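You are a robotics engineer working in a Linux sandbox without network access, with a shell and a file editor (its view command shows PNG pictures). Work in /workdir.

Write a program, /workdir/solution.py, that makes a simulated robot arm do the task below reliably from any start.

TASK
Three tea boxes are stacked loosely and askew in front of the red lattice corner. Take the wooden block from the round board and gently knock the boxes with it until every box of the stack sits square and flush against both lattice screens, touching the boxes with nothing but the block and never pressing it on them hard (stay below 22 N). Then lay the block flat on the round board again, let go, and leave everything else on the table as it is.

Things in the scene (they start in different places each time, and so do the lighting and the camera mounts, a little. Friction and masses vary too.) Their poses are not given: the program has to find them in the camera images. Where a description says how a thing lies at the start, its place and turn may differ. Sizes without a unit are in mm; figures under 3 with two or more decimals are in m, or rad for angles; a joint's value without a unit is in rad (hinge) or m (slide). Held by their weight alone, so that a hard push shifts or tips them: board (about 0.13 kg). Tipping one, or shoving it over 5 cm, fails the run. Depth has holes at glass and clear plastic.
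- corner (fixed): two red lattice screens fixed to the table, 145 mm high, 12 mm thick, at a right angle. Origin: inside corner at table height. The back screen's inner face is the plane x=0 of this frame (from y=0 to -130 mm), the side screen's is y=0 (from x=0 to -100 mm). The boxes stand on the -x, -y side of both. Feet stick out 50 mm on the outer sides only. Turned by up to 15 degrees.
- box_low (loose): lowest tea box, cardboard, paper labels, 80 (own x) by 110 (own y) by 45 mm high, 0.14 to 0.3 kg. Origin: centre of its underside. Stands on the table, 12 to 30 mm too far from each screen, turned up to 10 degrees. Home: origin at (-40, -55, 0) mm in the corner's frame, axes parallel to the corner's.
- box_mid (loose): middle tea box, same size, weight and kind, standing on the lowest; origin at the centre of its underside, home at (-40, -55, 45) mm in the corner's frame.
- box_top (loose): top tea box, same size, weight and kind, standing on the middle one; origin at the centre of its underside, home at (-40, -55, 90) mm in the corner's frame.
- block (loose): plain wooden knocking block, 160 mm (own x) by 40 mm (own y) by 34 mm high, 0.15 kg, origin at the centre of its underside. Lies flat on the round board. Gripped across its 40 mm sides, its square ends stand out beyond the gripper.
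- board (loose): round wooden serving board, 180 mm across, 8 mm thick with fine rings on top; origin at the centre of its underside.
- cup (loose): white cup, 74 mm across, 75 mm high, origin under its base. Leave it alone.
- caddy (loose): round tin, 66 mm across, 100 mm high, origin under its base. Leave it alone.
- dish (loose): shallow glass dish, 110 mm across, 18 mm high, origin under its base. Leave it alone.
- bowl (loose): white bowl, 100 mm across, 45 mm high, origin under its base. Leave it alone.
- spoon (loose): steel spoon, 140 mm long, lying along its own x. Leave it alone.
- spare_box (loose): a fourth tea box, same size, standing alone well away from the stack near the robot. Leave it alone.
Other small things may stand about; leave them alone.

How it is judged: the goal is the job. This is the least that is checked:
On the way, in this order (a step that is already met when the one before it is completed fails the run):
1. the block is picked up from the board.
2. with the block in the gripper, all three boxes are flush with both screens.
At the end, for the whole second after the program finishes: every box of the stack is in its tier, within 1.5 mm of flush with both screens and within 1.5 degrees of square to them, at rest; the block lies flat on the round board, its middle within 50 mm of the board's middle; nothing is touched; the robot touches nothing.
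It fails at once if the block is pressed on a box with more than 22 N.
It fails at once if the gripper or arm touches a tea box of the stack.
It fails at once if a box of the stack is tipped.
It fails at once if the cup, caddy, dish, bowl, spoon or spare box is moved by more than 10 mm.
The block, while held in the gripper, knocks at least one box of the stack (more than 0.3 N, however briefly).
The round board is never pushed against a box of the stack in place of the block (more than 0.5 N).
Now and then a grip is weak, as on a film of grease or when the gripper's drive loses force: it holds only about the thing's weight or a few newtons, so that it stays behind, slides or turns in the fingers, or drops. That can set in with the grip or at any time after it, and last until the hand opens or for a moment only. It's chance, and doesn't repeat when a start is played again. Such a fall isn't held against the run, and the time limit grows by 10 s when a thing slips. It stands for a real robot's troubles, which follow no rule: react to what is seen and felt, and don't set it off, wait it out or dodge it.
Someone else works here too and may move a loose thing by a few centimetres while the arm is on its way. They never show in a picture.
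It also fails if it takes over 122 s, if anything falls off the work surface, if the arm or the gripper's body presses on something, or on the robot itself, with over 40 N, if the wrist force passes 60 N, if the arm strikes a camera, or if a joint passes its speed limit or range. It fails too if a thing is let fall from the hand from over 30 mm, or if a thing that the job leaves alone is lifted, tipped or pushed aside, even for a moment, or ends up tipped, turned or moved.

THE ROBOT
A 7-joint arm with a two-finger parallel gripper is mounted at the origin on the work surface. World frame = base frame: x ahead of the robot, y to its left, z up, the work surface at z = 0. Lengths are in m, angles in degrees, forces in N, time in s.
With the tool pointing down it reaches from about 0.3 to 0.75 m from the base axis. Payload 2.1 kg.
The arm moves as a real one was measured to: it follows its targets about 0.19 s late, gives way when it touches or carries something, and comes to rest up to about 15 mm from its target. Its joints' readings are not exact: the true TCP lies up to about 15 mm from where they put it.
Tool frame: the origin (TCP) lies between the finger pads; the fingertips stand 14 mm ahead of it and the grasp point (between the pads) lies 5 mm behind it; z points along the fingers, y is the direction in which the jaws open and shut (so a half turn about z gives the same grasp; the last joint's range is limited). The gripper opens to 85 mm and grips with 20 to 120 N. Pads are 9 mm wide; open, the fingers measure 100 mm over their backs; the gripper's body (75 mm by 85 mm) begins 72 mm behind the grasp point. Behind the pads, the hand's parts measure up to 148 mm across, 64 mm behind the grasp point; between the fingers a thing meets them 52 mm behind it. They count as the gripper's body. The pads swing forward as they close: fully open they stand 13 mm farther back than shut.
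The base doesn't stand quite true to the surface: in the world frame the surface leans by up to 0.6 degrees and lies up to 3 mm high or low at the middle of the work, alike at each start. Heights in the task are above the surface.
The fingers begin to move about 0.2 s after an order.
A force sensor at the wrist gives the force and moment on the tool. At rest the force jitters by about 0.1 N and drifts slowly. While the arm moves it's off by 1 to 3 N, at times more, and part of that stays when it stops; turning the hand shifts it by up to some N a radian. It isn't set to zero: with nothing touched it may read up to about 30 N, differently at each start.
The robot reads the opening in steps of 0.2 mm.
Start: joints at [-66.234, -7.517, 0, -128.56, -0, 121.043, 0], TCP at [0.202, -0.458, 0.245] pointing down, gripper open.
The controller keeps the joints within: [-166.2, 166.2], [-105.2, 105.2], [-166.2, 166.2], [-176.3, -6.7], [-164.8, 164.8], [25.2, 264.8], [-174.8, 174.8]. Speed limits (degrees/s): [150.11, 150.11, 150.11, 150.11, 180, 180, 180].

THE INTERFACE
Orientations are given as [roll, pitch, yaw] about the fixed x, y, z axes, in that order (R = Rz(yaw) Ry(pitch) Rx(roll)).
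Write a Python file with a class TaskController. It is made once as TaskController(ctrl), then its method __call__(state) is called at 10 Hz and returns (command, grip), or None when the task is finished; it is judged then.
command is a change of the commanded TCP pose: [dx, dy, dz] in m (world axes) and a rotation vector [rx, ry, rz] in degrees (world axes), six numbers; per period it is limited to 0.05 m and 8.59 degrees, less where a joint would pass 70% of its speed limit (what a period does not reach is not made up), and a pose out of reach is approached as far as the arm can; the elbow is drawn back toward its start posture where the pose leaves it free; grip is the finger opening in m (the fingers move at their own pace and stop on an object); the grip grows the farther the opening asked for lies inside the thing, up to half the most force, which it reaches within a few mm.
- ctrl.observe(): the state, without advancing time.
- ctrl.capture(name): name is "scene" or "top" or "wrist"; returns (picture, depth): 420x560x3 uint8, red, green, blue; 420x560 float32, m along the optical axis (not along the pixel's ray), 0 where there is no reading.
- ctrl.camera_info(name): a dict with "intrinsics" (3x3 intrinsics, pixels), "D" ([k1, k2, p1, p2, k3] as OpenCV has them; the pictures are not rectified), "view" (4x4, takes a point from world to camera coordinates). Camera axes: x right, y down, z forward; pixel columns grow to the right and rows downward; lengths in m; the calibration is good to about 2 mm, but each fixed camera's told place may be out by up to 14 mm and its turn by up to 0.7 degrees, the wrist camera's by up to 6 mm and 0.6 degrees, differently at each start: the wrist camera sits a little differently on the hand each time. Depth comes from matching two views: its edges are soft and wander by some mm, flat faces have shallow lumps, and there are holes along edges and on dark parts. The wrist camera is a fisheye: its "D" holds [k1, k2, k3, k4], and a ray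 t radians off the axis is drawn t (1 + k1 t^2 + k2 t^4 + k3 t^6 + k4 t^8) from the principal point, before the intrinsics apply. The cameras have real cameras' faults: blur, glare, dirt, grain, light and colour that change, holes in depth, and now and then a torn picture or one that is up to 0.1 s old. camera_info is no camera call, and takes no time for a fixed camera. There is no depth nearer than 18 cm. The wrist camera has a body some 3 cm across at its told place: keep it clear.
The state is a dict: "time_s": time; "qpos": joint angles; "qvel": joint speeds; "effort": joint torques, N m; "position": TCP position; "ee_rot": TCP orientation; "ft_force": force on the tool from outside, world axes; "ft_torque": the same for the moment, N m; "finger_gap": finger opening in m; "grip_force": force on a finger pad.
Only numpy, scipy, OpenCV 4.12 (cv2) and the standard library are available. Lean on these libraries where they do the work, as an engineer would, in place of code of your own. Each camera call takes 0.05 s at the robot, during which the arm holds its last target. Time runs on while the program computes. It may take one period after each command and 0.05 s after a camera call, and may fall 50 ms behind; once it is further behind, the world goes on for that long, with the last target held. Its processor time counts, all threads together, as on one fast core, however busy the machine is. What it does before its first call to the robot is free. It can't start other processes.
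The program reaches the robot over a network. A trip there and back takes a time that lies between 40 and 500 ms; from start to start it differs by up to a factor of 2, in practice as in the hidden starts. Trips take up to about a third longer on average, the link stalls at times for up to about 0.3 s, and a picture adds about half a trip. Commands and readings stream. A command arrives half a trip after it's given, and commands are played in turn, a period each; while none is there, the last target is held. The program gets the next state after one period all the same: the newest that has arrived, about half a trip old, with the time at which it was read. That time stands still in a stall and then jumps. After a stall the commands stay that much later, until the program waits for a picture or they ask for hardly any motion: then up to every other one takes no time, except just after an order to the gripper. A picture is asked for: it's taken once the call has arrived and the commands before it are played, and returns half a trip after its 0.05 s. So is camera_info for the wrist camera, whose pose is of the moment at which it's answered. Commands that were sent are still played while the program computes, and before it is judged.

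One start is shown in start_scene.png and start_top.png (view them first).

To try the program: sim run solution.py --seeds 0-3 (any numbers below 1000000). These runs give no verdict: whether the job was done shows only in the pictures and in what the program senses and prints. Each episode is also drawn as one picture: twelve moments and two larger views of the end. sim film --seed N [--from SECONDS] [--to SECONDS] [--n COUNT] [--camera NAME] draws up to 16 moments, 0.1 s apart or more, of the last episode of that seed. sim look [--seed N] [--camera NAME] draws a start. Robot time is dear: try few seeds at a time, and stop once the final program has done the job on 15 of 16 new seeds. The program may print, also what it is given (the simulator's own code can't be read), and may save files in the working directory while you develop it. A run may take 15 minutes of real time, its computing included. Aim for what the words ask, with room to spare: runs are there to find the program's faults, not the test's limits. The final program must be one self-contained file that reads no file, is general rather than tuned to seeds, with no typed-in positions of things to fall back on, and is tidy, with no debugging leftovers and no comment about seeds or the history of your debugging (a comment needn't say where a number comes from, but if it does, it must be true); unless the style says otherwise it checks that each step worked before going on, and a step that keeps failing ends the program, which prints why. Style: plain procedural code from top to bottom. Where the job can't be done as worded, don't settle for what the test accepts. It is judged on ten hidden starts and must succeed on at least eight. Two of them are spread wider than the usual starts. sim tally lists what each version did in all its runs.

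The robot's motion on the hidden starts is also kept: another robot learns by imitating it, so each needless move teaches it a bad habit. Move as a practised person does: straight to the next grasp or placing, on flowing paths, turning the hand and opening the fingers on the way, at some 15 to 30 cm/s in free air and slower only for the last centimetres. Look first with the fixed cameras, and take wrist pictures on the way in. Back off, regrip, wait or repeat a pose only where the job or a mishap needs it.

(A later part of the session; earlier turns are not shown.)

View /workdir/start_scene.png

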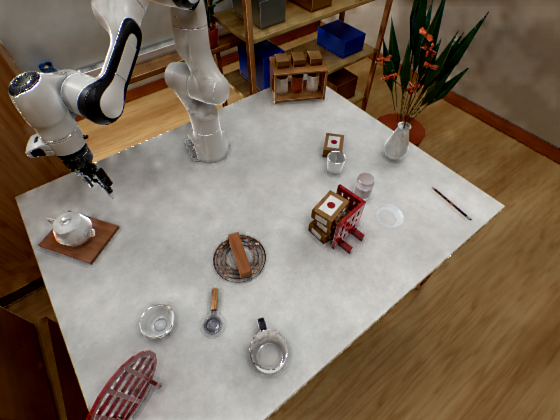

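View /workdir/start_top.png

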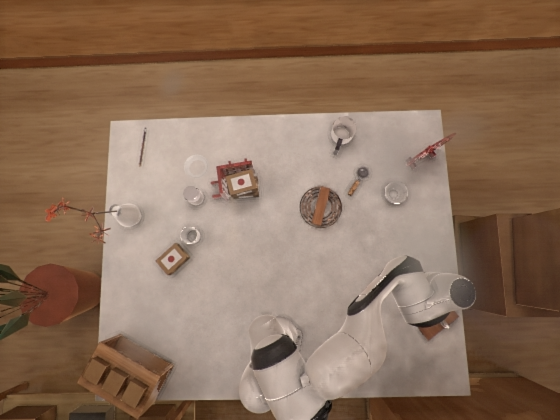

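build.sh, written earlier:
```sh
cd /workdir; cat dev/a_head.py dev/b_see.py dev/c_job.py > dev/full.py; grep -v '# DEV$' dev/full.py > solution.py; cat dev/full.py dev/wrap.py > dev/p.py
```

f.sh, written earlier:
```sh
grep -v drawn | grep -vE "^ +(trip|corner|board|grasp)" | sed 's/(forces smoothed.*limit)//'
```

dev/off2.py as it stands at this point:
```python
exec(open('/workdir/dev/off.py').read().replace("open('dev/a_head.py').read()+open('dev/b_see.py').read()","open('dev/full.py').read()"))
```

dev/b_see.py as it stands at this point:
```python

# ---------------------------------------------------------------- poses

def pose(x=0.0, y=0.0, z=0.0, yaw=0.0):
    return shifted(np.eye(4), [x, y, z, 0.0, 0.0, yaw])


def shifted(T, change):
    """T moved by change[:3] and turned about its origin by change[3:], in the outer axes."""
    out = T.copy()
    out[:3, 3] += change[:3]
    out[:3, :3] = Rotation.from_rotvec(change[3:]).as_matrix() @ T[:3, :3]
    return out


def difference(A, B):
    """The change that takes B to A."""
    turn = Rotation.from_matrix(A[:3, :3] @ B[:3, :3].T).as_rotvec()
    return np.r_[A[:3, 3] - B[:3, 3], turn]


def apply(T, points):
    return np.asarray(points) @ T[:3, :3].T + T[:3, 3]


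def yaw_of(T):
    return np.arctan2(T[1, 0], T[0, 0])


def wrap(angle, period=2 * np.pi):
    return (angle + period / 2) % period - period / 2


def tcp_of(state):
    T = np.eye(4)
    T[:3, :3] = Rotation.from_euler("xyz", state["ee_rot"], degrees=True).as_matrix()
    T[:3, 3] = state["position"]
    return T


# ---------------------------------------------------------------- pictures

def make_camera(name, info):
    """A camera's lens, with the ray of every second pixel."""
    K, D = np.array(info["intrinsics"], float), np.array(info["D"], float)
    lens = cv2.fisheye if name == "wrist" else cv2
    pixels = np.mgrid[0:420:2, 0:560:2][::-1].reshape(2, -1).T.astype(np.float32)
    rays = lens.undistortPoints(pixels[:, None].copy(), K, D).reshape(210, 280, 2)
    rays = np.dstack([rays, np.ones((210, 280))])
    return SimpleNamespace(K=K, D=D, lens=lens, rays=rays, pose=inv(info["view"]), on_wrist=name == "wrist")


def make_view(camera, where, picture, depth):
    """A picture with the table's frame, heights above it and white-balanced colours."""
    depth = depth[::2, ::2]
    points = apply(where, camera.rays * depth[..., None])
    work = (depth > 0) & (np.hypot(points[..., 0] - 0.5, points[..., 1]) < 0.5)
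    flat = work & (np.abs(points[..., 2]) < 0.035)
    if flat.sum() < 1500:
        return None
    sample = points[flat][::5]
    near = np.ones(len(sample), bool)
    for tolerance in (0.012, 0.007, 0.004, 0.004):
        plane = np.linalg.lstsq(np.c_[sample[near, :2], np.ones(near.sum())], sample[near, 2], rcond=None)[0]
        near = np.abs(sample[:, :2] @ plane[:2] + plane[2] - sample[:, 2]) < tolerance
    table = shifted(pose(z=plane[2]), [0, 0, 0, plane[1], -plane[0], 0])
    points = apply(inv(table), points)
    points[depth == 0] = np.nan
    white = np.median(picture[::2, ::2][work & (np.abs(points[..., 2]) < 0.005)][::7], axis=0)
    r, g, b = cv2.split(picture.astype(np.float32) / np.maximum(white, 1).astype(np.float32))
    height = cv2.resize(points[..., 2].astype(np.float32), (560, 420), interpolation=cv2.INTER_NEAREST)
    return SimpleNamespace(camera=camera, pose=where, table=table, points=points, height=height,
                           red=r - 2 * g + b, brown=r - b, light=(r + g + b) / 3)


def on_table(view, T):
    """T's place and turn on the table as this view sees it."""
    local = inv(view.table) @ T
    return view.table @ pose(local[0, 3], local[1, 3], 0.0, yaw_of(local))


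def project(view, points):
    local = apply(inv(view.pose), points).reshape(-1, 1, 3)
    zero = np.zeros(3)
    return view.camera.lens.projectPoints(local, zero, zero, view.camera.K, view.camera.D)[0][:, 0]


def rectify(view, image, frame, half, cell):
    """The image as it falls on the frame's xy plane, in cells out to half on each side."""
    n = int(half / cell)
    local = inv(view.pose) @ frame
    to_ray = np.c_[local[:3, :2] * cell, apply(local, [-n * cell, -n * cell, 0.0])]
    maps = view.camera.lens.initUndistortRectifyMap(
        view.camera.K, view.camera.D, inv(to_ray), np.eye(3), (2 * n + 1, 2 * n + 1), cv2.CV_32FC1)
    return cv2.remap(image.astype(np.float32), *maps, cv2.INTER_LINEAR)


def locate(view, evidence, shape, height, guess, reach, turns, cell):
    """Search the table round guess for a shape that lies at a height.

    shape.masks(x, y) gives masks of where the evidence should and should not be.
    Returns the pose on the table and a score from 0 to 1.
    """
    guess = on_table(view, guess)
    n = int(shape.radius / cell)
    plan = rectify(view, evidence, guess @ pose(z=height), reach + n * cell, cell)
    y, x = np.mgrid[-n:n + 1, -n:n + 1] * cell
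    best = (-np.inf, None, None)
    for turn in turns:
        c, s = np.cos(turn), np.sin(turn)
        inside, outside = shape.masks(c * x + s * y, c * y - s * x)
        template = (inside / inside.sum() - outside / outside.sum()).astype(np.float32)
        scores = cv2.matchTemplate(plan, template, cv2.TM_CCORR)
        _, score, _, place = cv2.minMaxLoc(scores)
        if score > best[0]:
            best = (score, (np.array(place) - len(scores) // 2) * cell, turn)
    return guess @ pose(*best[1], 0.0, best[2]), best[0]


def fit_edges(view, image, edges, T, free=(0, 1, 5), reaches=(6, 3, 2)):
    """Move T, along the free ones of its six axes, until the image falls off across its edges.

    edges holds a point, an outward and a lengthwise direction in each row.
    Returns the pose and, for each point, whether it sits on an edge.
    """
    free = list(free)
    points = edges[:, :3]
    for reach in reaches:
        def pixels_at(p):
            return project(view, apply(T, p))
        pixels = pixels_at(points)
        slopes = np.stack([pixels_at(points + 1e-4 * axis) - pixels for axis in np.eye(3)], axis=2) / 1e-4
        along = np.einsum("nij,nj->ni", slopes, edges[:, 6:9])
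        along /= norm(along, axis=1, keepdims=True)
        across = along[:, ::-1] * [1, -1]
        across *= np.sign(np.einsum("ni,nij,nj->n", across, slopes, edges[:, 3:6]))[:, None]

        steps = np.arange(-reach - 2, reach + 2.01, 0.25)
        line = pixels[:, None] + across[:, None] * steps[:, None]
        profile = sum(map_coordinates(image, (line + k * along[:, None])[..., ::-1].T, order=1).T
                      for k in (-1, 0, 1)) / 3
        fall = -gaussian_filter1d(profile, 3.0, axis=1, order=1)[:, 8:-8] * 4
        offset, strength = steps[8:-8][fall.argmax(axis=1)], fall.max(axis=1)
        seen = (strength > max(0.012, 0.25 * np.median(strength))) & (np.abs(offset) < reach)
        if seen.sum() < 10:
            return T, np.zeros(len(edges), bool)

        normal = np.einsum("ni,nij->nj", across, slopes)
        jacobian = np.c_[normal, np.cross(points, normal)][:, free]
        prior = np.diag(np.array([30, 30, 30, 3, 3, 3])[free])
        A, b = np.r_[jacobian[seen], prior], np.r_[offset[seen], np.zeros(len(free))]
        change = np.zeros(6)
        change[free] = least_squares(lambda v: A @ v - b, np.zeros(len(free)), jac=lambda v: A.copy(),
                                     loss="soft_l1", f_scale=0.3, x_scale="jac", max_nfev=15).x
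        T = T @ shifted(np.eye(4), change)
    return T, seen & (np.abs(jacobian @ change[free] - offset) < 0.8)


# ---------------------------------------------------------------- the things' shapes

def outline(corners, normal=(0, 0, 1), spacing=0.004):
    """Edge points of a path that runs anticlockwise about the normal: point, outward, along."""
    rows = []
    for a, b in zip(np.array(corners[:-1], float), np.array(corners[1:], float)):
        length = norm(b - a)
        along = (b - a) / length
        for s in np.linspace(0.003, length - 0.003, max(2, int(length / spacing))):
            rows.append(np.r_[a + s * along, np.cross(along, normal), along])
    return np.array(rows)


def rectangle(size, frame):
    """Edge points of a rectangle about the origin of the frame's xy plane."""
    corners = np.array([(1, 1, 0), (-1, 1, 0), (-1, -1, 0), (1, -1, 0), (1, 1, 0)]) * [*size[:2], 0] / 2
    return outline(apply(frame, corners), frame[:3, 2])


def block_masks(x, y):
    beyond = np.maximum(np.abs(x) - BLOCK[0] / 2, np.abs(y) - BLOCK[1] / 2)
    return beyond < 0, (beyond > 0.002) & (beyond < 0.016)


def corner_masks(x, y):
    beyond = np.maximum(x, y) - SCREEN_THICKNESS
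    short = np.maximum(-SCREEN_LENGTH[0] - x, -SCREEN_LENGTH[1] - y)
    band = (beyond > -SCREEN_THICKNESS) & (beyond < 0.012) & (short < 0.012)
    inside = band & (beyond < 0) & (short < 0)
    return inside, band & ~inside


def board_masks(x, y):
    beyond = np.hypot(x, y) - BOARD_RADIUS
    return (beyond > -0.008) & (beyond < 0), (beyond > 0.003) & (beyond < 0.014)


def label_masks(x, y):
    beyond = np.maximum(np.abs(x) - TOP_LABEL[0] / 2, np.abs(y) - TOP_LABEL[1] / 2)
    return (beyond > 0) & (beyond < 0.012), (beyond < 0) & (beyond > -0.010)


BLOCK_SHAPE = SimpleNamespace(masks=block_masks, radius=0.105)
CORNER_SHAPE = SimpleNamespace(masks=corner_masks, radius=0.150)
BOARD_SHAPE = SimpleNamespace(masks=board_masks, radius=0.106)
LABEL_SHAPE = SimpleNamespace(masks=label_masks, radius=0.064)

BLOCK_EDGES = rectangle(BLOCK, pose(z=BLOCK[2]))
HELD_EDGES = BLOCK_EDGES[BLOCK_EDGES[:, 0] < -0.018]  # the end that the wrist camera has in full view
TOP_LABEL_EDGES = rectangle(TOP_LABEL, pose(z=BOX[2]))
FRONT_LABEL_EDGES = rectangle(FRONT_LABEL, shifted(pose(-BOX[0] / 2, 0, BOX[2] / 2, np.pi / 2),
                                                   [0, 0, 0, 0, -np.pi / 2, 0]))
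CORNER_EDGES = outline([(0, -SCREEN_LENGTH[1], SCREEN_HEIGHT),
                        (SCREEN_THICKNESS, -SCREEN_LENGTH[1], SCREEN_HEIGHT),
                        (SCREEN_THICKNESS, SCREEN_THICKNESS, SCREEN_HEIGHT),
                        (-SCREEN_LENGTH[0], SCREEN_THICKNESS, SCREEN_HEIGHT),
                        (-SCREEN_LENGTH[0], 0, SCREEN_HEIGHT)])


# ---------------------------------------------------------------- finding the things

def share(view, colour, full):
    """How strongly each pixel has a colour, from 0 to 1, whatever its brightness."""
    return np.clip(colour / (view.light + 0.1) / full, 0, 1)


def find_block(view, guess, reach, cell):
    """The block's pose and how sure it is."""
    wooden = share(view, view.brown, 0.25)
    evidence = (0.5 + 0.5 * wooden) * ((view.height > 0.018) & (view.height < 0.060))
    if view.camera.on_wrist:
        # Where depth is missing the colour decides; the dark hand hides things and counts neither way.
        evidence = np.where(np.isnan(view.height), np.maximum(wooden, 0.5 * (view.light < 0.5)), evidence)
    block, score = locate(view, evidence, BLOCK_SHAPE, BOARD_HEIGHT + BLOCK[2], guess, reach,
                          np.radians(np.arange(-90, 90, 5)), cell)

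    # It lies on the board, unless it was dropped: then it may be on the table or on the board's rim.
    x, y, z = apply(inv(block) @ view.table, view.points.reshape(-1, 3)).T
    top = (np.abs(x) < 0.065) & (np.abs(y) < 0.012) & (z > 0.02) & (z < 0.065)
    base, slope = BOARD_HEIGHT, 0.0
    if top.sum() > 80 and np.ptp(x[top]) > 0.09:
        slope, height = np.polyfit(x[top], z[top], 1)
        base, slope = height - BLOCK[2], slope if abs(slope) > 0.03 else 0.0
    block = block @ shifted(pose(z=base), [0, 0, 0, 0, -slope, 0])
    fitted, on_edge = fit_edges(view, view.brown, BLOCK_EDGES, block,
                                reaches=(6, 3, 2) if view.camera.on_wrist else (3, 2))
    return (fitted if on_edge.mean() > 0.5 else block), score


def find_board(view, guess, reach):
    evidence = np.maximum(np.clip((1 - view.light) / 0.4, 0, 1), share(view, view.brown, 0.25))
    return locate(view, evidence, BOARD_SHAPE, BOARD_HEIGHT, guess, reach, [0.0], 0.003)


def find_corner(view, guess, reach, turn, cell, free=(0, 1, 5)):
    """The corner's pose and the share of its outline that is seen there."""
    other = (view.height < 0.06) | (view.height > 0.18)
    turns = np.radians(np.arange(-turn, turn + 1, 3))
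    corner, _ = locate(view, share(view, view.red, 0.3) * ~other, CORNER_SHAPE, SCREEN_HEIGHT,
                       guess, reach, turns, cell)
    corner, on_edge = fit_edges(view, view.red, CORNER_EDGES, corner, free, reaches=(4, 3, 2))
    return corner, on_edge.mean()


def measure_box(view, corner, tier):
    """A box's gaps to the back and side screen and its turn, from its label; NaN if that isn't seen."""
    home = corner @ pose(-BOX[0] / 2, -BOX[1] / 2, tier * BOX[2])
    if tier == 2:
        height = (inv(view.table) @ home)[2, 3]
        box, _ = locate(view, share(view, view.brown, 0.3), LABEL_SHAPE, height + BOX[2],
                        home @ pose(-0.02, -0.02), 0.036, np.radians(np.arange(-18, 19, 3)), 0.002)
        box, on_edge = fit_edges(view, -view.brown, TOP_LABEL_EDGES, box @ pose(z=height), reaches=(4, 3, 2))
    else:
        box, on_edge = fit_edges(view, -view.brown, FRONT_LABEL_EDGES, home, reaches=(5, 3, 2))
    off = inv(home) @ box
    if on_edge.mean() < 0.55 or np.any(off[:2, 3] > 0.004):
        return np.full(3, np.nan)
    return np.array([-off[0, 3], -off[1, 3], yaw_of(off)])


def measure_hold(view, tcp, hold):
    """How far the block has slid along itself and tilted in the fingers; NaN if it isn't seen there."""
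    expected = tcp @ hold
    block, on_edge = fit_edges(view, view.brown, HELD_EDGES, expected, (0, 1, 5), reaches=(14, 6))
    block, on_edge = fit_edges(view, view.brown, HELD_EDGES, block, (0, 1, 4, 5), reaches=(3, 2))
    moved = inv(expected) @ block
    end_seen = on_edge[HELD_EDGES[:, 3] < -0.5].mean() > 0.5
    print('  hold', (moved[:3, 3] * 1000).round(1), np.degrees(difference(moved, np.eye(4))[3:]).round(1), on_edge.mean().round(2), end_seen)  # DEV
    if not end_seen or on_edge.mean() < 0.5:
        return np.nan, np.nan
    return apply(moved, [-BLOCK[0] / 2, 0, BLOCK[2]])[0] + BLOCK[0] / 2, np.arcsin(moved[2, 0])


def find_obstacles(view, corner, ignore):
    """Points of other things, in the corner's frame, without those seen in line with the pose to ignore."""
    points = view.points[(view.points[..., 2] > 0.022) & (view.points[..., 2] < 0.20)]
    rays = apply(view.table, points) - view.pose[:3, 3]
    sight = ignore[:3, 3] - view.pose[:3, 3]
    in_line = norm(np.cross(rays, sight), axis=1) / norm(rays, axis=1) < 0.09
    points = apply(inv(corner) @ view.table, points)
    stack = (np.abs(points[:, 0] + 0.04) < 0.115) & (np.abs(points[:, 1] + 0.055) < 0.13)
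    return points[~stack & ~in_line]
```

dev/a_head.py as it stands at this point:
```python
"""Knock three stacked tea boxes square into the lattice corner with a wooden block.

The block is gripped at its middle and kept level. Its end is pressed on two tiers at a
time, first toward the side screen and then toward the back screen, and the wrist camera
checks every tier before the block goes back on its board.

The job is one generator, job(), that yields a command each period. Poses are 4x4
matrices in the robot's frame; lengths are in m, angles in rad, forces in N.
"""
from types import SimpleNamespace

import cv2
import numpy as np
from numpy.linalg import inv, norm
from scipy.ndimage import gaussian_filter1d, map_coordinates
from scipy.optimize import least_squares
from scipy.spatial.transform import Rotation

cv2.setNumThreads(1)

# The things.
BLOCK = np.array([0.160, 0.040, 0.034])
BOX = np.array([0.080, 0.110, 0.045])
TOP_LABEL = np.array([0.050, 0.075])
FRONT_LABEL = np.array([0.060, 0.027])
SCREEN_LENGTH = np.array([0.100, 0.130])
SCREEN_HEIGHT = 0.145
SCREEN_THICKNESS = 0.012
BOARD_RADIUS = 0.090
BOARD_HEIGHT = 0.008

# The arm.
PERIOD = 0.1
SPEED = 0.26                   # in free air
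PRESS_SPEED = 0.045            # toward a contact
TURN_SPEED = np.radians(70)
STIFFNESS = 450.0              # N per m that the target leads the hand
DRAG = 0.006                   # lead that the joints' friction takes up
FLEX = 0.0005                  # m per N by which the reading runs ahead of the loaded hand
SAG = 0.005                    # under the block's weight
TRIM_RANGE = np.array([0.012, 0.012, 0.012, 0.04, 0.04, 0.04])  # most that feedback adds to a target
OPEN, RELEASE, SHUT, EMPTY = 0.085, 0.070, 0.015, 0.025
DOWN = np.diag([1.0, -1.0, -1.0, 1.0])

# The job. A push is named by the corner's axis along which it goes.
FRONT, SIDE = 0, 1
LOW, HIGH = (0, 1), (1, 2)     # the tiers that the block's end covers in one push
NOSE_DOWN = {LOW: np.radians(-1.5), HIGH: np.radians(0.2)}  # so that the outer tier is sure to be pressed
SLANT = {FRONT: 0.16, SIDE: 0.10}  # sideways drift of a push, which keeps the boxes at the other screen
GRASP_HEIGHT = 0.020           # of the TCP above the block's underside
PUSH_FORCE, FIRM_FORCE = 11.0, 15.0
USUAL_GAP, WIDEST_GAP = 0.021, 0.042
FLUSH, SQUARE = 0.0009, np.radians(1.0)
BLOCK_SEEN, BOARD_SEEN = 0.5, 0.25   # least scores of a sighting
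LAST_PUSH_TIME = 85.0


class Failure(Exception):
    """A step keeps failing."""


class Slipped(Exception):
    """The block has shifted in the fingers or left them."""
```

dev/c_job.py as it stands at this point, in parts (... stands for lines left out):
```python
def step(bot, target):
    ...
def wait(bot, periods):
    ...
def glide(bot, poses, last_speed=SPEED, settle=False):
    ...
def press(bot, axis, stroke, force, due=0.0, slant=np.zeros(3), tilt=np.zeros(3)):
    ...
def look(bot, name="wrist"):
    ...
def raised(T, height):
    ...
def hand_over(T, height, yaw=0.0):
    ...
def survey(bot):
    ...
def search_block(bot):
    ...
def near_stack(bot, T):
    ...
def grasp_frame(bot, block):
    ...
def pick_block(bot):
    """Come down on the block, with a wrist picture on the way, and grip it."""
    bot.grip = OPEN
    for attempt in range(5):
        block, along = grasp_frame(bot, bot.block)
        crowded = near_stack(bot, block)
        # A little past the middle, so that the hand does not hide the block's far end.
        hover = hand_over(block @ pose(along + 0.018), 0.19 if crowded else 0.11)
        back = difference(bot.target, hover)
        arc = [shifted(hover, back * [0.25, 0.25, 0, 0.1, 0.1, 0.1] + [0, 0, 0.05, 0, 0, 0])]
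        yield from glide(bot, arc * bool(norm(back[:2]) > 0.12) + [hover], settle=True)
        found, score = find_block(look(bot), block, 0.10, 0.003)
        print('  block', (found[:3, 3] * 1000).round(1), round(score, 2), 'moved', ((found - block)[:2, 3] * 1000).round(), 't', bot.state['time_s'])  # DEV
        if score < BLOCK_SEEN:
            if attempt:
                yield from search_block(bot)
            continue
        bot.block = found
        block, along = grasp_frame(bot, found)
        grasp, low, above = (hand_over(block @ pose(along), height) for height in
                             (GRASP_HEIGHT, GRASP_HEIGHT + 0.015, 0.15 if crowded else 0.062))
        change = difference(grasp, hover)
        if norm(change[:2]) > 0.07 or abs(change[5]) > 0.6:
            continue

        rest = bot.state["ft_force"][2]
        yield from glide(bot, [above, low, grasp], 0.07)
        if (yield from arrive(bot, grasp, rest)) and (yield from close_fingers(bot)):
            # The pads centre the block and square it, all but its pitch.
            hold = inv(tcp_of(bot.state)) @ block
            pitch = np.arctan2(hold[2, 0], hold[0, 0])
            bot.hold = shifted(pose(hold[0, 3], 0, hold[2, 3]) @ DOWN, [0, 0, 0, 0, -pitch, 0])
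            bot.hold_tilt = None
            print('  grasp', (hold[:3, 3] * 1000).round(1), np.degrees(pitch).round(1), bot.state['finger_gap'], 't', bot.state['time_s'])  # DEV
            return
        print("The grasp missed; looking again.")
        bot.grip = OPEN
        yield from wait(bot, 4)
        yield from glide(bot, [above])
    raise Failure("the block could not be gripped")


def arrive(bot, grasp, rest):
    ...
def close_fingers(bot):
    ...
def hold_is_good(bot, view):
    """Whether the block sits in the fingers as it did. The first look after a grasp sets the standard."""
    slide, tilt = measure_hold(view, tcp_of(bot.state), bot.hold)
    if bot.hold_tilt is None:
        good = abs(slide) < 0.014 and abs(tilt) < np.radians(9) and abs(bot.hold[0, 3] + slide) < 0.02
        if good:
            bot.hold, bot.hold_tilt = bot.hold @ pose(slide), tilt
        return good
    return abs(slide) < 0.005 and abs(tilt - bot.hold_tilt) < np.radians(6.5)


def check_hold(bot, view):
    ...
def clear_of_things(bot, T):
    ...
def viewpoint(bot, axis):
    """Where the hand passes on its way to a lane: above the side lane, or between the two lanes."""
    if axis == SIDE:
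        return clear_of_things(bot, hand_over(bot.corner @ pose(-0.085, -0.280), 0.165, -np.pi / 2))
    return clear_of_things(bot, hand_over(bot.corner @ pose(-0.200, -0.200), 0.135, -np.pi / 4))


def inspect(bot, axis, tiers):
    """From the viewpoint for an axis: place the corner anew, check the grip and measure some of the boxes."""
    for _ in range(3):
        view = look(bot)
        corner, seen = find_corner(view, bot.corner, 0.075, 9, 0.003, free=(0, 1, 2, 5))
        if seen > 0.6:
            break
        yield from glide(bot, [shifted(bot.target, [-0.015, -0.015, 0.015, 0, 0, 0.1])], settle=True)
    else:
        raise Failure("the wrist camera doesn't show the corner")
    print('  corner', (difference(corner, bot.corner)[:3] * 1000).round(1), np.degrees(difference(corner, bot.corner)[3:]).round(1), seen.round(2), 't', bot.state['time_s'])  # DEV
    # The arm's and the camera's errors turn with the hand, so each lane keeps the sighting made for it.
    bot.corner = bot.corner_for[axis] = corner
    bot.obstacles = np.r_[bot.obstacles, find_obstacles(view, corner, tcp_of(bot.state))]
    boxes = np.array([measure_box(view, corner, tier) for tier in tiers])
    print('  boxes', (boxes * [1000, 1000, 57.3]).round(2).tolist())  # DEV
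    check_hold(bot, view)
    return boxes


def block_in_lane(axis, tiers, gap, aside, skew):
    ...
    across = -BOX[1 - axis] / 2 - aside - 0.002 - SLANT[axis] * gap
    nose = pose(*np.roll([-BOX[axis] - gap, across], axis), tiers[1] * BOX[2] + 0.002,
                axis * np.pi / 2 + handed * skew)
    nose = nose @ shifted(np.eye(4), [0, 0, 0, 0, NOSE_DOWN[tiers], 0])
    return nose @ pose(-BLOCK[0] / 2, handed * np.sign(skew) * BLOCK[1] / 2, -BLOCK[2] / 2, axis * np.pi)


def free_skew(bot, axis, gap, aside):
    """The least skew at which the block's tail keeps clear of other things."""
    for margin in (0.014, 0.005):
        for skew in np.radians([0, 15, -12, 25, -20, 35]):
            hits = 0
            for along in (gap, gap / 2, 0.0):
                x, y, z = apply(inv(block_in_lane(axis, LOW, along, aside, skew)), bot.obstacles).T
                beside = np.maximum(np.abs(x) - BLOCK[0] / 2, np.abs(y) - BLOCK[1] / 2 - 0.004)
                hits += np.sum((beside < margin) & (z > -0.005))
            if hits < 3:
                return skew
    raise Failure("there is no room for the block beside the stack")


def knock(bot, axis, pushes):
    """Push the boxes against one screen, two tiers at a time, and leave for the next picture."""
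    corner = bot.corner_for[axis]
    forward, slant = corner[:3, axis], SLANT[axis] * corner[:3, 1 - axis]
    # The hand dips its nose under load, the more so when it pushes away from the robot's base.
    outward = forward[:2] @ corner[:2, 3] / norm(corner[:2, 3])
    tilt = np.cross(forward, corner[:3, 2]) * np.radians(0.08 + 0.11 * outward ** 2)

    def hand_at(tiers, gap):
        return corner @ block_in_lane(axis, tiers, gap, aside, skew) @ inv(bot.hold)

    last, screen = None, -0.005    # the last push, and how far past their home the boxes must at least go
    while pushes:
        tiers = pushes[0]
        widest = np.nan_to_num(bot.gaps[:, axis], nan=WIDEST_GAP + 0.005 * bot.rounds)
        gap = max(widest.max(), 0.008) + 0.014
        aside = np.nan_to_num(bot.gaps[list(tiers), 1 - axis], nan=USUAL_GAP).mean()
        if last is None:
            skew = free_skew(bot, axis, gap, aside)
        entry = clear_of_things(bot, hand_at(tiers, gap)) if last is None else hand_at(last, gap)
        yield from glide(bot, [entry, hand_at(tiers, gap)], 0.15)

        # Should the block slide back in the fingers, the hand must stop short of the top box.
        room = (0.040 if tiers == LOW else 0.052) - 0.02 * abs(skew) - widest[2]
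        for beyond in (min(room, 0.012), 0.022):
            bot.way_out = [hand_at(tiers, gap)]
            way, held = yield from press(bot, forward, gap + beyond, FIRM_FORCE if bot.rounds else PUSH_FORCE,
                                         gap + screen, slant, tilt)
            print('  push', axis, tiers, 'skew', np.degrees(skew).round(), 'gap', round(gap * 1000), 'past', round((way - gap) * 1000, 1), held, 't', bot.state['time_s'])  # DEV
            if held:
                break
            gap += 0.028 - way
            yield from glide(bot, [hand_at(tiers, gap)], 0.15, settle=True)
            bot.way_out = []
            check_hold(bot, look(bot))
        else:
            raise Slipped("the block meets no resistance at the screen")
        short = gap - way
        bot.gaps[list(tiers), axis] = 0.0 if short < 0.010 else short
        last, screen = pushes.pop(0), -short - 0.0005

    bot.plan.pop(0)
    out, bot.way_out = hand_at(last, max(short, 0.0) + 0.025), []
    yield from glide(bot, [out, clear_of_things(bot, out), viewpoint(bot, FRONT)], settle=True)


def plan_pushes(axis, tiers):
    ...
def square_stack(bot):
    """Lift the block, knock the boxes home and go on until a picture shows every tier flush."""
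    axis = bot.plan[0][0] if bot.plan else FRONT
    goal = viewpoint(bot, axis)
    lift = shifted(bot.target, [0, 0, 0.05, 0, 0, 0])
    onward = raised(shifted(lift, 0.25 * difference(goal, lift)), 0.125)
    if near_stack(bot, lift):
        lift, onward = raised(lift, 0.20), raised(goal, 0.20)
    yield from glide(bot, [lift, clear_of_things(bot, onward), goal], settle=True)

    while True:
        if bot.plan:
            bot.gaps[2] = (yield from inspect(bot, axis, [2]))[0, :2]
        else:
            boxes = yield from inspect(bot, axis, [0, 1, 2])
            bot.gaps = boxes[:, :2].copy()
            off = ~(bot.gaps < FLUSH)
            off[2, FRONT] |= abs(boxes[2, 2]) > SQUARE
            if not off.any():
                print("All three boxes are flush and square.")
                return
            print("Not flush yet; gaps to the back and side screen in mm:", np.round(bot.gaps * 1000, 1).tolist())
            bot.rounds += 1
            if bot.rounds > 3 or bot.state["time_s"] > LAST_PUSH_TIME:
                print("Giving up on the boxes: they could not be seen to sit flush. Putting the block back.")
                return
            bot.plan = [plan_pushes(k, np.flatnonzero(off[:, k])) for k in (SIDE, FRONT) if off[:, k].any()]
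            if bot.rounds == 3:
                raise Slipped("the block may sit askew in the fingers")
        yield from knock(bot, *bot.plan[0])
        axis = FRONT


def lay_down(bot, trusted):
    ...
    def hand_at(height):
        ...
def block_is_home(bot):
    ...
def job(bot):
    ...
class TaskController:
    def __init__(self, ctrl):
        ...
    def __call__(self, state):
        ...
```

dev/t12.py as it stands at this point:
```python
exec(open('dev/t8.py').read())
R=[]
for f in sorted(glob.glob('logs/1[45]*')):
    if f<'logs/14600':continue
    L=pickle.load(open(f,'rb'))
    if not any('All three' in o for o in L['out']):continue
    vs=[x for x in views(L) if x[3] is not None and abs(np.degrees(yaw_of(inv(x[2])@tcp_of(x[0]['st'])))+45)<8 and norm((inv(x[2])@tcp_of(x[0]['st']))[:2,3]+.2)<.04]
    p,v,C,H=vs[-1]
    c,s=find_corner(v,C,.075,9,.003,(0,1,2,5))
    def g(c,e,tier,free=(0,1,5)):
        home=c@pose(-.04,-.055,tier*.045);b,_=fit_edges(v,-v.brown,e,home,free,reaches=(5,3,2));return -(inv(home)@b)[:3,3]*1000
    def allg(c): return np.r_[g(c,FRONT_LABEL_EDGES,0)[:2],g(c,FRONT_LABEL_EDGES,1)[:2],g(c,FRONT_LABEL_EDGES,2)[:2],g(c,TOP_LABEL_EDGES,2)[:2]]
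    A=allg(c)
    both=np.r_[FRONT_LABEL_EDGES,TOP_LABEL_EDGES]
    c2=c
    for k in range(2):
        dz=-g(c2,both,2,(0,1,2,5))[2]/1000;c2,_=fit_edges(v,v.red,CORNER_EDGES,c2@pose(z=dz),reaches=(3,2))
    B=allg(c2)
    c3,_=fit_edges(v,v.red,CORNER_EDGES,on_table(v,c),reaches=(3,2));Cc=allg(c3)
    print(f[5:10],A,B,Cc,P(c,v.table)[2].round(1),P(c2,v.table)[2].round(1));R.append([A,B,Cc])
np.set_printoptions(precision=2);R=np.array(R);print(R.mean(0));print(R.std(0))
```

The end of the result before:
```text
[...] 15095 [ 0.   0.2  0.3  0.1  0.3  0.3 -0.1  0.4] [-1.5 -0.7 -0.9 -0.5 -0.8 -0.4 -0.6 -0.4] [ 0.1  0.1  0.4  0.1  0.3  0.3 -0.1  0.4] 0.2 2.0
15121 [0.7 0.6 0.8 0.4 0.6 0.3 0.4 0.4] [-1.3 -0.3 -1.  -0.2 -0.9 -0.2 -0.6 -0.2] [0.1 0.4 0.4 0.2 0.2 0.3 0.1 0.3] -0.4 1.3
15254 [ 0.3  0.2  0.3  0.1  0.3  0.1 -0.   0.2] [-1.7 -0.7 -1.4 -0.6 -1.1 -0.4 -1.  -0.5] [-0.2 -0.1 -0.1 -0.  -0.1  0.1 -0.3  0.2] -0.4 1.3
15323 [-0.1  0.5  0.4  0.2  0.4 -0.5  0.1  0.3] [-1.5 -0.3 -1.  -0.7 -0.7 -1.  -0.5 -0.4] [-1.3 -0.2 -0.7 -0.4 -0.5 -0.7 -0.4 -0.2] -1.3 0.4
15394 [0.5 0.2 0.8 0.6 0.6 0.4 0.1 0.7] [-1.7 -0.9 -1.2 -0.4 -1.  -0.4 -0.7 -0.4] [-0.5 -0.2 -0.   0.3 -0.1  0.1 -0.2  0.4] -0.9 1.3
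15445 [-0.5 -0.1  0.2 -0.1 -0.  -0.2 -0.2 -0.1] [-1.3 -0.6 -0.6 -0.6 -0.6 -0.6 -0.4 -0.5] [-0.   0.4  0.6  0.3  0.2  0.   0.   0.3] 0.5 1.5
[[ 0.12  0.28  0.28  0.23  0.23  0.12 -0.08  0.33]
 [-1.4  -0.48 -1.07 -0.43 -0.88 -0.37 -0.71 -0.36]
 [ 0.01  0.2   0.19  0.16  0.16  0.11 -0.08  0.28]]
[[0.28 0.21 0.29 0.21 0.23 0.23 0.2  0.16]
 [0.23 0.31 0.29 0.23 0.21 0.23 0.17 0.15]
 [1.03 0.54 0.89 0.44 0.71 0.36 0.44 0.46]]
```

```bash
cd /workdir; python3 - <<'E'
s=open('dev/b_see.py').read()
s=s.replace('''(line + k * along[:, None])[..., ::-1].T, order=1).T
''','''(line + k * along[:, None])[..., ::-1].T, order=1, mode="nearest").T
''')
s=s.replace('''        box, on_edge = fit_edges(view, -view.brown, FRONT_LABEL_EDGES, home, reaches=(5, 3, 2))
''','''        for gap in np.arange(0.0, WIDEST_GAP, 0.009):
            box, on_edge = fit_edges(view, -view.brown, FRONT_LABEL_EDGES, home @ pose(-gap), reaches=(5, 3, 2))
            if on_edge.mean() > LABEL_SEEN:
                break
''').replace("on_edge.mean() < 0.55 or","on_edge.mean() <= LABEL_SEEN or")
s=s.replace("def measure_hold(view, tcp, hold):","def measure_hold(view, tcp, hold, width):")
s=s.replace('''    block, on_edge = fit_edges(view, view.brown, HELD_EDGES, expected, (0, 1, 5), reaches=(14, 6))
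    block, on_edge = fit_edges(view, view.brown, HELD_EDGES, block,''','''    edges = HELD_EDGES.copy()
    edges[:, 1] *= width / BLOCK[1]
    block, _ = fit_edges(view, view.brown, edges, expected, (0, 1, 5), reaches=(14, 6))
    block, on_edge = fit_edges(view, view.brown, edges, block,''').replace("on_edge[HELD_EDGES[:, 3]","on_edge[edges[:, 3]")
open('dev/b_see.py','w').write(s)
s=open('dev/a_head.py').read()
s=s.replace("BLOCK_SEEN, BOARD_SEEN = 0.5, 0.25 ","BLOCK_SEEN, BOARD_SEEN, LABEL_SEEN = 0.5, 0.25, 0.65 ").replace("FLUSH, SQUARE = 0.0009, np.radians(1.0)","FLUSH, FLUSH_AFTER_FIRM_PUSH, SQUARE = 0.0010, 0.0013, np.radians(1.0)")
open('dev/a_head.py','w').write(s)
s=open('dev/c_job.py').read()
s=s.replace("measure_hold(view, tcp_of(bot.state), bot.hold)","measure_hold(view, tcp_of(bot.state), bot.hold, bot.width)")
s=s.replace("            bot.hold_tilt = None\n","""            bot.hold_tilt = None
            bot.width = BLOCK[1] if bot.state["finger_gap"] > 0.035 else BLOCK[2]
            if bot.width < BLOCK[1]:
                print("The block has rolled onto its narrow side and will be laid down that way.")
""")
s=s.replace("pose(-0.085, -0.280), 0.165, -np.pi / 2)","pose(-0.110, -0.260), 0.17, np.radians(-68))").replace("0.135, -np.pi / 4)","0.135, np.radians(-45))")
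s=s.replace("off = ~(bot.gaps < FLUSH)","off = ~(bot.gaps < (FLUSH_AFTER_FIRM_PUSH if bot.rounds else FLUSH))")
s=s.replace('''        if bot.plan:
            bot.gaps[2] = (yield from inspect(bot, axis, [2]))[0, :2]
        else:
            boxes = yield from inspect(bot, axis, [0, 1, 2])
            bot.gaps = boxes[:, :2].copy()
''','''        boxes = yield from inspect(bot, axis)
        bot.gaps = np.where(np.isnan(boxes[:, :2]) & bool(bot.plan), bot.gaps, boxes[:, :2])
        if not bot.plan:
''')
s=s.replace("def inspect(bot, axis, tiers):","def inspect(bot, axis):").replace("measure some of the boxes","measure the boxes in sight")
s=s.replace("    boxes = np.array([measure_box(view, corner, tier) for tier in tiers])\n","""    boxes = np.array([measure_box(view, corner, tier) if axis == FRONT or tier == 2 else np.full(3, np.nan)
                      for tier in range(3)])
""")
a=s.index("def free_skew");b=s.index("def knock")
s=s[:a]+'''def free_lane(bot, axis, gap, aside):
    """The least skew at which the block's tail keeps clear of other things, and the gap to start from.

    Where there is little room the margins shrink, and in the end the gap too.
    """
    for margin, less in ((0.012, 0.0), (0.006, 0.004), (0.004, 0.010), (0.004, 0.018)):
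        for skew in np.radians([0, 15, -12, 25, -20, 35]):
            hits = 0
            for along in (gap - less, gap / 2, 0.0):
                x, y, z = apply(inv(block_in_lane(axis, LOW, along, aside, skew)), bot.obstacles).T
                beside = np.maximum(np.abs(x) - BLOCK[0] / 2, np.abs(y) - BLOCK[1] / 2 - 0.004)
                hits += np.sum((beside < margin) & (z > -0.005))
            if hits < 5:
                return skew, gap - less
    raise Failure("there is no room for the block beside the stack")


'''+s[b:]
s=s.replace("skew = free_skew(bot, axis, gap, aside)","skew, gap = free_lane(bot, axis, gap, aside)")
s=s.replace("gap = max(widest.max(), 0.008) + 0.014","gap = max(widest.max(), 0.008) + 0.015")
s=s.replace('''    last, screen = None, -0.005    # the last push, and how far past their home the boxes must at least go
''','''    last, short = None, 0.0    # the last push, and how far short of the boxes' home it was held up
''')
s=s.replace('''            way, held = yield from press(bot, forward, gap + beyond, FIRM_FORCE if bot.rounds else PUSH_FORCE,
                                         gap + screen, slant, tilt)
''','''            due = gap - (0.005 if last is None else short + 0.0005)
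            way, held = yield from press(bot, forward, gap + beyond - min(short, 0.0),
                                         FIRM_FORCE if bot.rounds else PUSH_FORCE, due, slant, tilt)
''').replace("last, screen = pushes.pop(0), -short - 0.0005","last = pushes.pop(0)")
open('dev/c_job.py','w').write(s)
E
sh dev/build.sh; cat > dev/t13.py <<'E'
exec(open('dev/t8.py').read())
for f in sorted(glob.glob('logs/1[45]*')):
    if f<'logs/14600':continue
    L=pickle.load(open(f,'rb'))
    vs=[x for x in views(L) if x[3] is not None and abs(np.degrees(yaw_of(inv(x[2])@tcp_of(x[0]['st'])))+45)<8 and norm((inv(x[2])@tcp_of(x[0]['st']))[:2,3]+.2)<.04]
    p,v,C,H=vs[0]
    c,s=find_corner(v,C,.075,9,.003,(0,1,2,5));t0=time.time();print(f[5:10],*[measure_box(v,c,k)*[1000,1000,57] for k in range(3)],round(time.time()-t0,3))
E
python3 dev/t13.py
```

```text
14628 [nan nan nan] [13.5  0.3  0.5] [20.6  0.3  0.2] 0.052
14630 [12.3  0.3 -0.2] [9.1 0.2 0.5] [16.4  0.3 -0.1] 0.028
14631 [13.9  0.6 -0.3] [19.6  0.4  0.8] [17.   0.7  0.5] 0.036
14653 [19.8  0.8 -0.7] [15.9  0.3  0.6] [19.5  0.8 -0.1] 0.037
14756 [23.   0.5 -0.2] [7.4 0.4 0.5] [10.5  0.6  0.2] 0.031
14762 [nan nan nan] [32.2  0.4 -0.5] [34.1  0.8  0.7] 0.092
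14763 [22.3  2.5  4. ] [25.9  1.5 -1. ] [23.1  1.  -0.5] 0.044
14769 [16.6  0.2 -0.6] [14.6  0.5  0.9] [8.5 1.1 0.9] 0.03
14799 [23.3  0.3 -0. ] [21.4  0.5  1.1] [17.   0.5  0.3] 0.059
14807 [16.2  0.7 -1.4] [nan nan nan] [21.2  0.4 -0.2] 0.068
14812 [14.2  3.5  3.1] [20.5  0.4 -0.6] [21.1  0.3 -0.2] 0.073
14813 [ 7.   0.4 -0.2] [11.7  0.5  0.3] [ 0.6  1.  -0.8] 0.032
15071 [13.7  0.2 -0.3] [12.2  0.5  1.1] [2.7 0.8 0.5] 0.04
15091 [nan nan nan] [31.9  0.1  0.1] [33.1  0.4  0.3] 0.06
15095 [13.2  0.4  0.5] [18.9 -0.2  0.3] [20.5  0.3  0.2] 0.045
15121 [20.4 -0.2  0.8] [23.9  0.1  0.3] [22.2  0.4  0.3] 0.059
15254 [30.   0.2  0.5] [31.5  0.3  0.9] [24.5  3.5  4.6] 0.073
15323 [ 5.1  1.7 -2.6] [8.7 1.3 2.4] [23.4  1.5  0.8] 0.041
15394 [1.9 7.3 1.1] [10.1  1.  -0. ] [18.2  0.5 -0.3] 0.037
15445 [nan nan nan] [26.2  0.  -0. ] [24.8  0.2 -0.2] 0.075
```

```bash
cd /workdir; python3 - <<'E'
s=open('dev/b_see.py').read()
a=s.index("def measure_box");b=s.index("def measure_hold")
s=s[:a]+'''def measure_box(view, corner, tier):
    """A box's gaps to the back and side screen and its turn, from its label; NaN if that isn't seen."""
    home = corner @ pose(-BOX[0] / 2, -BOX[1] / 2, tier * BOX[2])
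    if tier == 2:
        height = (inv(view.table) @ home)[2, 3]
        box, _ = locate(view, share(view, view.brown, 0.3), LABEL_SHAPE, height + BOX[2],
                        home @ pose(-0.02, -0.02), 0.036, np.radians(np.arange(-18, 19, 3)), 0.002)
        edges, guesses = TOP_LABEL_EDGES, [box @ pose(z=height)]
    else:
        edges, guesses = FRONT_LABEL_EDGES, [home @ pose(-gap) for gap in np.arange(0.0, WIDEST_GAP, 0.007)]

    lengthwise = np.abs(edges[:, 7]) > 0.5
    best, result = LABEL_SEEN, np.full(3, np.nan)
    for guess in guesses:
        box, on_edge = fit_edges(view, -view.brown, edges, guess, reaches=(5, 3, 2))
        seen, off = min(on_edge[lengthwise].mean(), on_edge[~lengthwise].mean()), inv(home) @ box
        if seen > best and np.all(off[:2, 3] < 0.003):
            best, result = seen, np.array([-off[0, 3], -off[1, 3], yaw_of(off)])
        if best > 0.8:
            break
    return result


'''+s[b:]
open('dev/b_see.py','w').write(s)
E
sed -i 's/0.5, 0.25, 0.65/0.5, 0.25, 0.6/' dev/a_head.py; sh dev/build.sh; python3 dev/t13.py; sim run dev/p.py --seeds 24,33,14,40,41,42,43,44 > dev/o.txt; sh dev/f.sh < dev/o.txt
```

```text
14628 [24.1  0.4 -0.4] [13.5  0.3  0.5] [20.6  0.3  0.2] 0.058
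14630 [12.3  0.2 -0.1] [9.1 0.2 0.5] [16.4  0.3 -0.1] 0.038
14631 [13.9  0.6 -0.3] [19.6  0.4  0.7] [17.   0.7  0.5] 0.05
14653 [19.8  0.7 -0.6] [15.9  0.3  0.5] [19.5  0.8 -0.1] 0.05
14756 [23.   0.5 -0.2] [7.4 0.4 0.5] [10.5  0.6  0.2] 0.043
14762 [nan nan nan] [32.2  0.4 -0.5] [34.1  0.8  0.7] 0.089
14763 [22.3  2.5  4. ] [25.9  1.5 -1. ] [23.1  1.  -0.5] 0.063
14769 [16.5  0.2 -0.5] [14.6  0.5  1. ] [8.5 1.1 0.9] 0.041
14799 [23.3  0.6 -0.1] [21.4  0.5  1.1] [17.   0.5  0.3] 0.041
14807 [16.2  0.6 -1.3] [nan nan nan] [21.2  0.4 -0.2] 0.07
14812 [14.2  3.4  3.1] [20.5  0.5 -0.6] [21.1  0.3 -0.2] 0.049
14813 [ 7.   0.4 -0.2] [11.7  0.6  0.3] [ 0.6  1.  -0.8] 0.03
15071 [13.7  0.2 -0.3] [12.2  0.6  1. ] [2.7 0.8 0.5] 0.038
15091 [nan nan nan] [31.9  0.2 -0. ] [33.1  0.4  0.3] 0.083
15095 [13.2  0.4  0.4] [19.  -0.1  0.2] [20.5  0.3  0.2] 0.036
15121 [20.4 -0.2  0.7] [23.9  0.   0.4] [22.2  0.4  0.3] 0.055
15254 [30.   0.2  0.4] [31.5  0.3  0.9] [24.5  3.5  4.6] 0.058
15323 [ 5.1  1.7 -2.6] [8.6 0.9 2.1] [23.4  1.5  0.8] 0.057
15394 [22.1  0.1  0.9] [10.1  1.  -0. ] [18.2  0.5 -0.3] 0.055
15445 [nan nan nan] [26.2  0.1 -0.1] [24.8  0.2 -0.2] 0.069
seed 24: ran (33.86 s, 0.26 s of it while the program computed)
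  peaks : {'wrist_N': 17.03, 'joint_speed': 0.45}
  printed:
      block [ 454.  -334.4    9.1] 0.81 moved [  9. -35.] t 3.075
      boxes [[nan, nan, nan], [nan, nan, nan], [12.7, 29.57, 1.98]]
      hold [ 1.5 -2.5  0. ] [-0.   1.2  1. ] 0.98 True
      push 1 (1, 2) skew 0.0 gap 57 past -1.4 True t 10.2583
      push 1 (0, 1) skew 0.0 gap 57 past 1.2 True t 14.1583
      boxes [[13.73, 0.52, -0.86], [12.2, 0.36, 1.32], [2.91, 0.91, 0.74]]
      hold [-0.5 -2.4 -0. ] [-0.   0.8  1.2] 1.0 True
      push 0 (0, 1) skew 0.0 gap 29 past 3.3 True t 20.3833
      push 0 (1, 2) skew 0.0 gap 23 past 2.6 True t 24.0833
      boxes [[-0.07, 0.41, 0.0], [0.58, 0.79, 0.69], [-0.25, 0.43, -0.08]]
      hold [-0.6 -2.5 -0. ] [-0.   0.9  1.1] 1.0 True
    All three boxes are flush and square.
      hold [-1.1 -2.5 -0. ] [-0.   1.6  0.9] 0.9 True
      down -2.4 True t 30.6333
      home 7 0.81 0.61 t 32.375
    The block is back on its board.
    LOG /workdir/logs/15634_5055.pkl
seed 33: ran (41.55 s, 0.53 s of it while the program computed)
  peaks : {'wrist_N': 15.19, 'joint_speed': 0.46}
  printed:
      block [ 438.6 -327.2    8.8] 0.89 moved [  3. -11.] t 3.4083
      boxes [[nan, nan, nan], [nan, nan, nan], [27.65, 23.85, 5.11]]
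      hold [ 3.3  0.6 -0. ] [-0.  -3.4  0.2] 1.0 True
      push 1 (1, 2) skew 0.0 gap 57 past -4.3 True t 11.3083
      push 1 (0, 1) skew 0.0 gap 57 past 0.7 True t 15.3083
      boxes [[9.73, -0.3, 0.51], [14.17, 0.33, -0.39], [15.27, 0.98, 1.23]]
      hold [ 1.3  0.8 -0. ] [-0.  -2.7  0.2] 0.98 True
      push 0 (0, 1) skew 0.0 gap 30 past -2.1 True t 21.5583
      push 0 (1, 2) skew 0.0 gap 30 past -4.1 True t 24.7583
      boxes [[-0.38, 0.06, 0.04], [0.12, 0.47, -0.14], [-0.23, 1.11, -0.02]]
      hold [ 1.2  0.8 -0. ] [ 0.  -2.6  0.2] 1.0 True
    Not flush yet; gaps to the back and side screen in mm: [[-0.4, 0.1], [0.1, 0.5], [-0.2, 1.1]]
      push 1 (1, 2) skew 0.0 gap 23 past -2.5 True t 31.3833
      boxes [[-0.11, -0.14, 0.44], [0.15, 0.14, 0.26], [-0.21, 0.09, -0.11]]
      hold [ 1.4  0.7 -0. ] [ 0.  -2.9  0.2] 0.98 True
    All three boxes are flush and square.
      hold [1.4 0.1 0. ] [-0.  -2.8 -0.2] 0.88 True
      down -1.9 True t 38.1333
      home 4 0.82 0.6 t 39.9917
    The block is back on its board.
    LOG /workdir/logs/15643_5054.pkl
seed 14: ran (40.6 s, 0.42 s of it while the program computed)
  peaks : {'wrist_N': 16.35, 'joint_speed': 0.42}
  printed:
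      block [ 442.5 -351.6   11.3] 0.94 moved [  7. -24.] t 3.15
      boxes [[nan, nan, nan], [nan, nan, nan], [18.08, 16.91, 0.2]]
      hold [ 2.8  2.  -0. ] [ 0.  -4.3  1.1] 0.98 True
      push 1 (1, 2) skew 0.0 gap 57 past -3.6 True t 10.825
      push 1 (0, 1) skew 0.0 gap 57 past -2.5 True t 15.025
      boxes [[20.74, 0.3, 1.08], [24.43, 0.49, -0.13], [22.35, 0.93, 0.74]]
      hold [ 1.9  2.1 -0. ] [ 0.  -3.6  0.9] 0.98 True
      push 0 (0, 1) skew 0.0 gap 39 past 0.9 True t 21.4583
      push 0 (1, 2) skew 0.0 gap 37 past 0.4 True t 24.8583
      boxes [[1.53, 0.79, 0.97], [1.36, 0.38, 0.79], [0.49, 0.48, 0.0]]
      hold [ 1.9  2.4 -0. ] [ 0.  -3.7  1.2] 0.98 True
    Not flush yet; gaps to the back and side screen in mm: [[1.5, 0.8], [1.4, 0.4], [0.5, 0.5]]
      push 0 (0, 1) skew 0.0 gap 23 past -2.9 True t 31.0417
      boxes [[1.16, 0.6, 0.94], [1.09, 0.34, 0.48], [0.5, 0.49, -0.01]]
      hold [ 1.9  2.4 -0. ] [ 0.  -3.8  1.2] 1.0 True
    All three boxes are flush and square.
      hold [ 2.1  2.4 -0. ] [ 0.  -3.9  1.2] 0.92 True
      down -0.6 True t 37.3833
      home 6 0.88 0.62 t 39.1167
    The block is back on its board.
    LOG /workdir/logs/15646_5059.pkl
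seed 40: ran (33.77 s, 0.45 s of it while the program computed)
  peaks : {'wrist_N': 13.66, 'joint_speed': 0.47}
  printed:
      block [ 344.4 -353.6    3.9] 0.88 moved [20. -4.] t 2.9083
      boxes [[nan, nan, nan], [nan, nan, nan], [18.04, 29.24, -3.43]]
      hold [ 3.  -2.5  0. ] [ 0.  -2.3  1. ] 0.95 True
      push 1 (1, 2) skew 0.0 gap 57 past -0.6 True t 10.6833
      push 1 (0, 1) skew 0.0 gap 57 past 1.8 True t 14.875
      boxes [[14.77, -0.02, 0.32], [14.82, 0.21, -0.01], [12.74, 0.42, -0.18]]
      hold [ 1.4 -3.1 -0. ] [ 0.  -2.6  0.5] 1.0 True
      push 0 (0, 1) skew 0.0 gap 30 past 2.1 True t 20.4167
      push 0 (1, 2) skew 0.0 gap 28 past 3.0 True t 23.4167
      boxes [[-0.26, -0.02, 0.12], [-0.09, 0.3, 0.31], [-0.1, 0.26, -0.24]]
      hold [ 1.4 -3.1 -0. ] [ 0.  -2.7  0.6] 1.0 True
    All three boxes are flush and square.
      hold [ 1.6 -2.9  0. ] [-0.  -3.2  0.8] 0.92 True
      down -3.6 True t 30.5083
      home 6 0.84 0.63 t 32.2667
    The block is back on its board.
    LOG /workdir/logs/15639_5058.pkl
seed 41: ran (38.51 s, 0.25 s of it while the program computed)
  peaks : {'wrist_N': 14.59, 'joint_speed': 0.35}
  printed:
      block [ 456.6 -246.3   14.1] 0.82 moved [ 16. -18.] t 3.1083
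      boxes [[nan, nan, nan], [nan, nan, nan], [23.44, 22.12, 8.71]]
      hold [-0.2  1.2 -0. ] [-0.  -2.2  0.2] 1.0 True
      push 1 (1, 2) skew 0.0 gap 57 past -1.5 True t 10.8167
      push 1 (0, 1) skew 0.0 gap 57 past 0.2 True t 14.7
      boxes [[nan, nan, nan], [19.84, 0.24, 0.79], [18.71, 0.38, 0.31]]
      hold [ 1.1  1.1 -0. ] [ 0.  -2.2  0.2] 1.0 True
      push 0 (0, 1) skew 0.0 gap 57 past -2.7 True t 20.5083
      push 0 (1, 2) skew 0.0 gap 34 past -1.8 True t 23.4167
      boxes [[-0.06, 1.05, -0.24], [-0.04, 0.23, 0.34], [-0.47, 0.17, -0.18]]
      hold [ 1.2  1.1 -0. ] [ 0.  -2.5  0.3] 1.0 True
    Not flush yet; gaps to the back and side screen in mm: [[-0.1, 1.0], [-0.0, 0.2], [-0.5, 0.2]]
      push 1 (0, 1) skew 0.0 gap 23 past -1.5 True t 28.775
      boxes [[0.42, 0.12, 0.23], [0.55, 0.13, 0.15], [0.05, 0.18, -0.17]]
      hold [1.2 1.2 0. ] [-0.  -2.4  0.3] 1.0 True
    All three boxes are flush and square.
      hold [ 1.4  0.9 -0. ] [-0.  -3.   0.3] 0.98 True
      down -1.6 True t 35.4167
      home 1 0.87 0.67 t 37.0167
    The block is back on its board.
    LOG /workdir/logs/15678_6097.pkl
seed 42: ran (41.19 s, 0.35 s of it while the program computed)
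  peaks : {'wrist_N': 14.3, 'joint_speed': 0.51}
  printed:
      block [ 501.1 -377.4   10.4] 0.9 moved [ 1. -6.] t 3.025
      boxes [[nan, nan, nan], [nan, nan, nan], [18.11, 15.3, -4.88]]
      hold [-2.2 -1.  -0. ] [-0.  -1.8  0.1] 1.0 True
      push 1 (1, 2) skew 0.0 gap 57 past -3.1 True t 11.025
      push 1 (0, 1) skew 0.0 gap 57 past 1.9 True t 15.025
      boxes [[27.23, 0.18, 0.67], [24.81, 0.32, 0.7], [13.73, 3.26, -3.9]]
      hold [ 0.5 -0.7 -0. ] [-0.  -0.7  0.1] 1.0 True
      push 0 (0, 1) skew 0.0 gap 42 past 4.2 True t 20.6583
      push 0 (1, 2) skew 0.0 gap 29 past 4.2 True t 23.7583
      boxes [[0.53, 1.01, 0.29], [0.62, 1.09, 0.73], [0.04, 5.23, 0.18]]
      hold [ 1.1 -1.  -0. ] [-0.  -2.   0.1] 1.0 True
    Not flush yet; gaps to the back and side screen in mm: [[0.5, 1.0], [0.6, 1.1], [0.0, 5.2]]
      push 1 (1, 2) skew 0.0 gap 23 past -2.1 True t 28.9083
      push 1 (0, 1) skew 0.0 gap 23 past -0.7 True t 31.9083
      boxes [[0.09, 0.13, 0.4], [0.29, 0.25, 0.56], [-0.12, 0.29, 0.05]]
      hold [-0.1 -0.7 -0. ] [ 0.   0.5 -0.3] 0.92 True
    All three boxes are flush and square.
      hold [ 1.  -0.6  0. ] [-0.  -1.8  0.5] 0.92 True
      down -1.0 True t 38.15
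      home 6 0.89 0.67 t 39.7417
    The block is back on its board.
    LOG /workdir/logs/15688_6390.pkl
seed 43: ran (43.89 s, 0.39 s of it while the program computed)
  peaks : {'wrist_N': 15.02, 'joint_speed': 0.44}
  printed:
      block [ 313.7 -377.6    8.8] 0.9 moved [  7. -15.] t 3.0917
      boxes [[nan, nan, nan], [nan, nan, nan], [24.61, 25.06, -9.09]]
      hold [-2.1  0.4 -0. ] [-0.  -2.9  0. ] 0.95 True
      push 1 (1, 2) skew 0.0 gap 57 past 0.2 True t 11.7583
      push 1 (0, 1) skew 0.0 gap 57 past 0.2 True t 15.6583
      boxes [[11.27, 1.52, -2.51], [14.87, 1.36, 2.14], [15.82, 1.31, 1.28]]
      hold [ 1.7  0.6 -0. ] [-0.  -3.2  0.3] 1.0 True
      push 0 (0, 1) skew 0.0 gap 31 past -1.4 True t 20.75
      push 0 (1, 2) skew 0.0 gap 31 past -2.5 True t 23.8583
      boxes [[0.05, 2.76, -0.13], [0.12, 1.85, 0.57], [-0.13, 1.46, -0.08]]
      hold [ 1.8  0.7 -0. ] [-0.  -3.4  0.4] 1.0 True
    Not flush yet; gaps to the back and side screen in mm: [[0.1, 2.8], [0.1, 1.9], [-0.1, 1.5]]
      push 1 (1, 2) skew 0.0 gap 23 past -1.7 True t 29.45
      push 1 (0, 1) skew 0.0 gap 23 past -0.1 True t 32.8417
      boxes [[0.19, 0.28, 0.1], [0.48, 0.2, 0.33], [0.03, 0.34, -0.43]]
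      hold [ 1.7  0.6 -0. ] [-0.  -3.2  0.3] 1.0 True
    All three boxes are flush and square.
      hold [1.6 0.7 0. ] [-0.  -3.1  0.4] 0.98 True
      down -1.8 True t 40.0833
      home 6 0.93 0.69 t 42.3917
    The block is back on its board.
    LOG /workdir/logs/15694_6603.pkl
seed 44: ran (36.86 s, 0.25 s of it while the program computed)
  peaks : {'wrist_N': 11.64, 'joint_speed': 0.37}
  printed:
      block [ 451.9 -233.    13.3] 0.92 moved [ -5. -17.] t 3.5917
      boxes [[nan, nan, nan], [nan, nan, nan], [12.79, 13.55, -8.57]]
      hold [ 0.1 -2.7  0. ] [ 0.  -2.4  1. ] 1.0 True
      push 1 (1, 2) skew 0.0 gap 57 past 0.9 True t 12.4333
      push 1 (0, 1) skew 0.0 gap 57 past 3.4 True t 17.1167
      boxes [[25.98, 0.12, 0.19], [16.76, 0.0, 0.71], [10.06, 0.43, 0.04]]
      hold [ 1.2 -2.9  0. ] [ 0.  -2.2  0.9] 0.92 True
      push 0 (0, 1) skew 0.0 gap 41 past 3.2 True t 23.4417
      push 0 (1, 2) skew 0.0 gap 25 past 3.3 True t 27.0417
      boxes [[-0.1, 0.03, 0.79], [-0.02, 0.05, 0.69], [-0.32, 0.22, -0.13]]
      hold [-0.5 -2.3 -0. ] [-0.   1.1  1.3] 0.82 True
    All three boxes are flush and square.
      hold [ 1. -3.  0.] [ 0.  -2.2  0.9] 0.9 True
      down -2.0 True t 33.4917
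      home 9 0.85 0.63 t 35.3417
    The block is back on its board.
    LOG /workdir/logs/15687_6765.pkl
8 run
```

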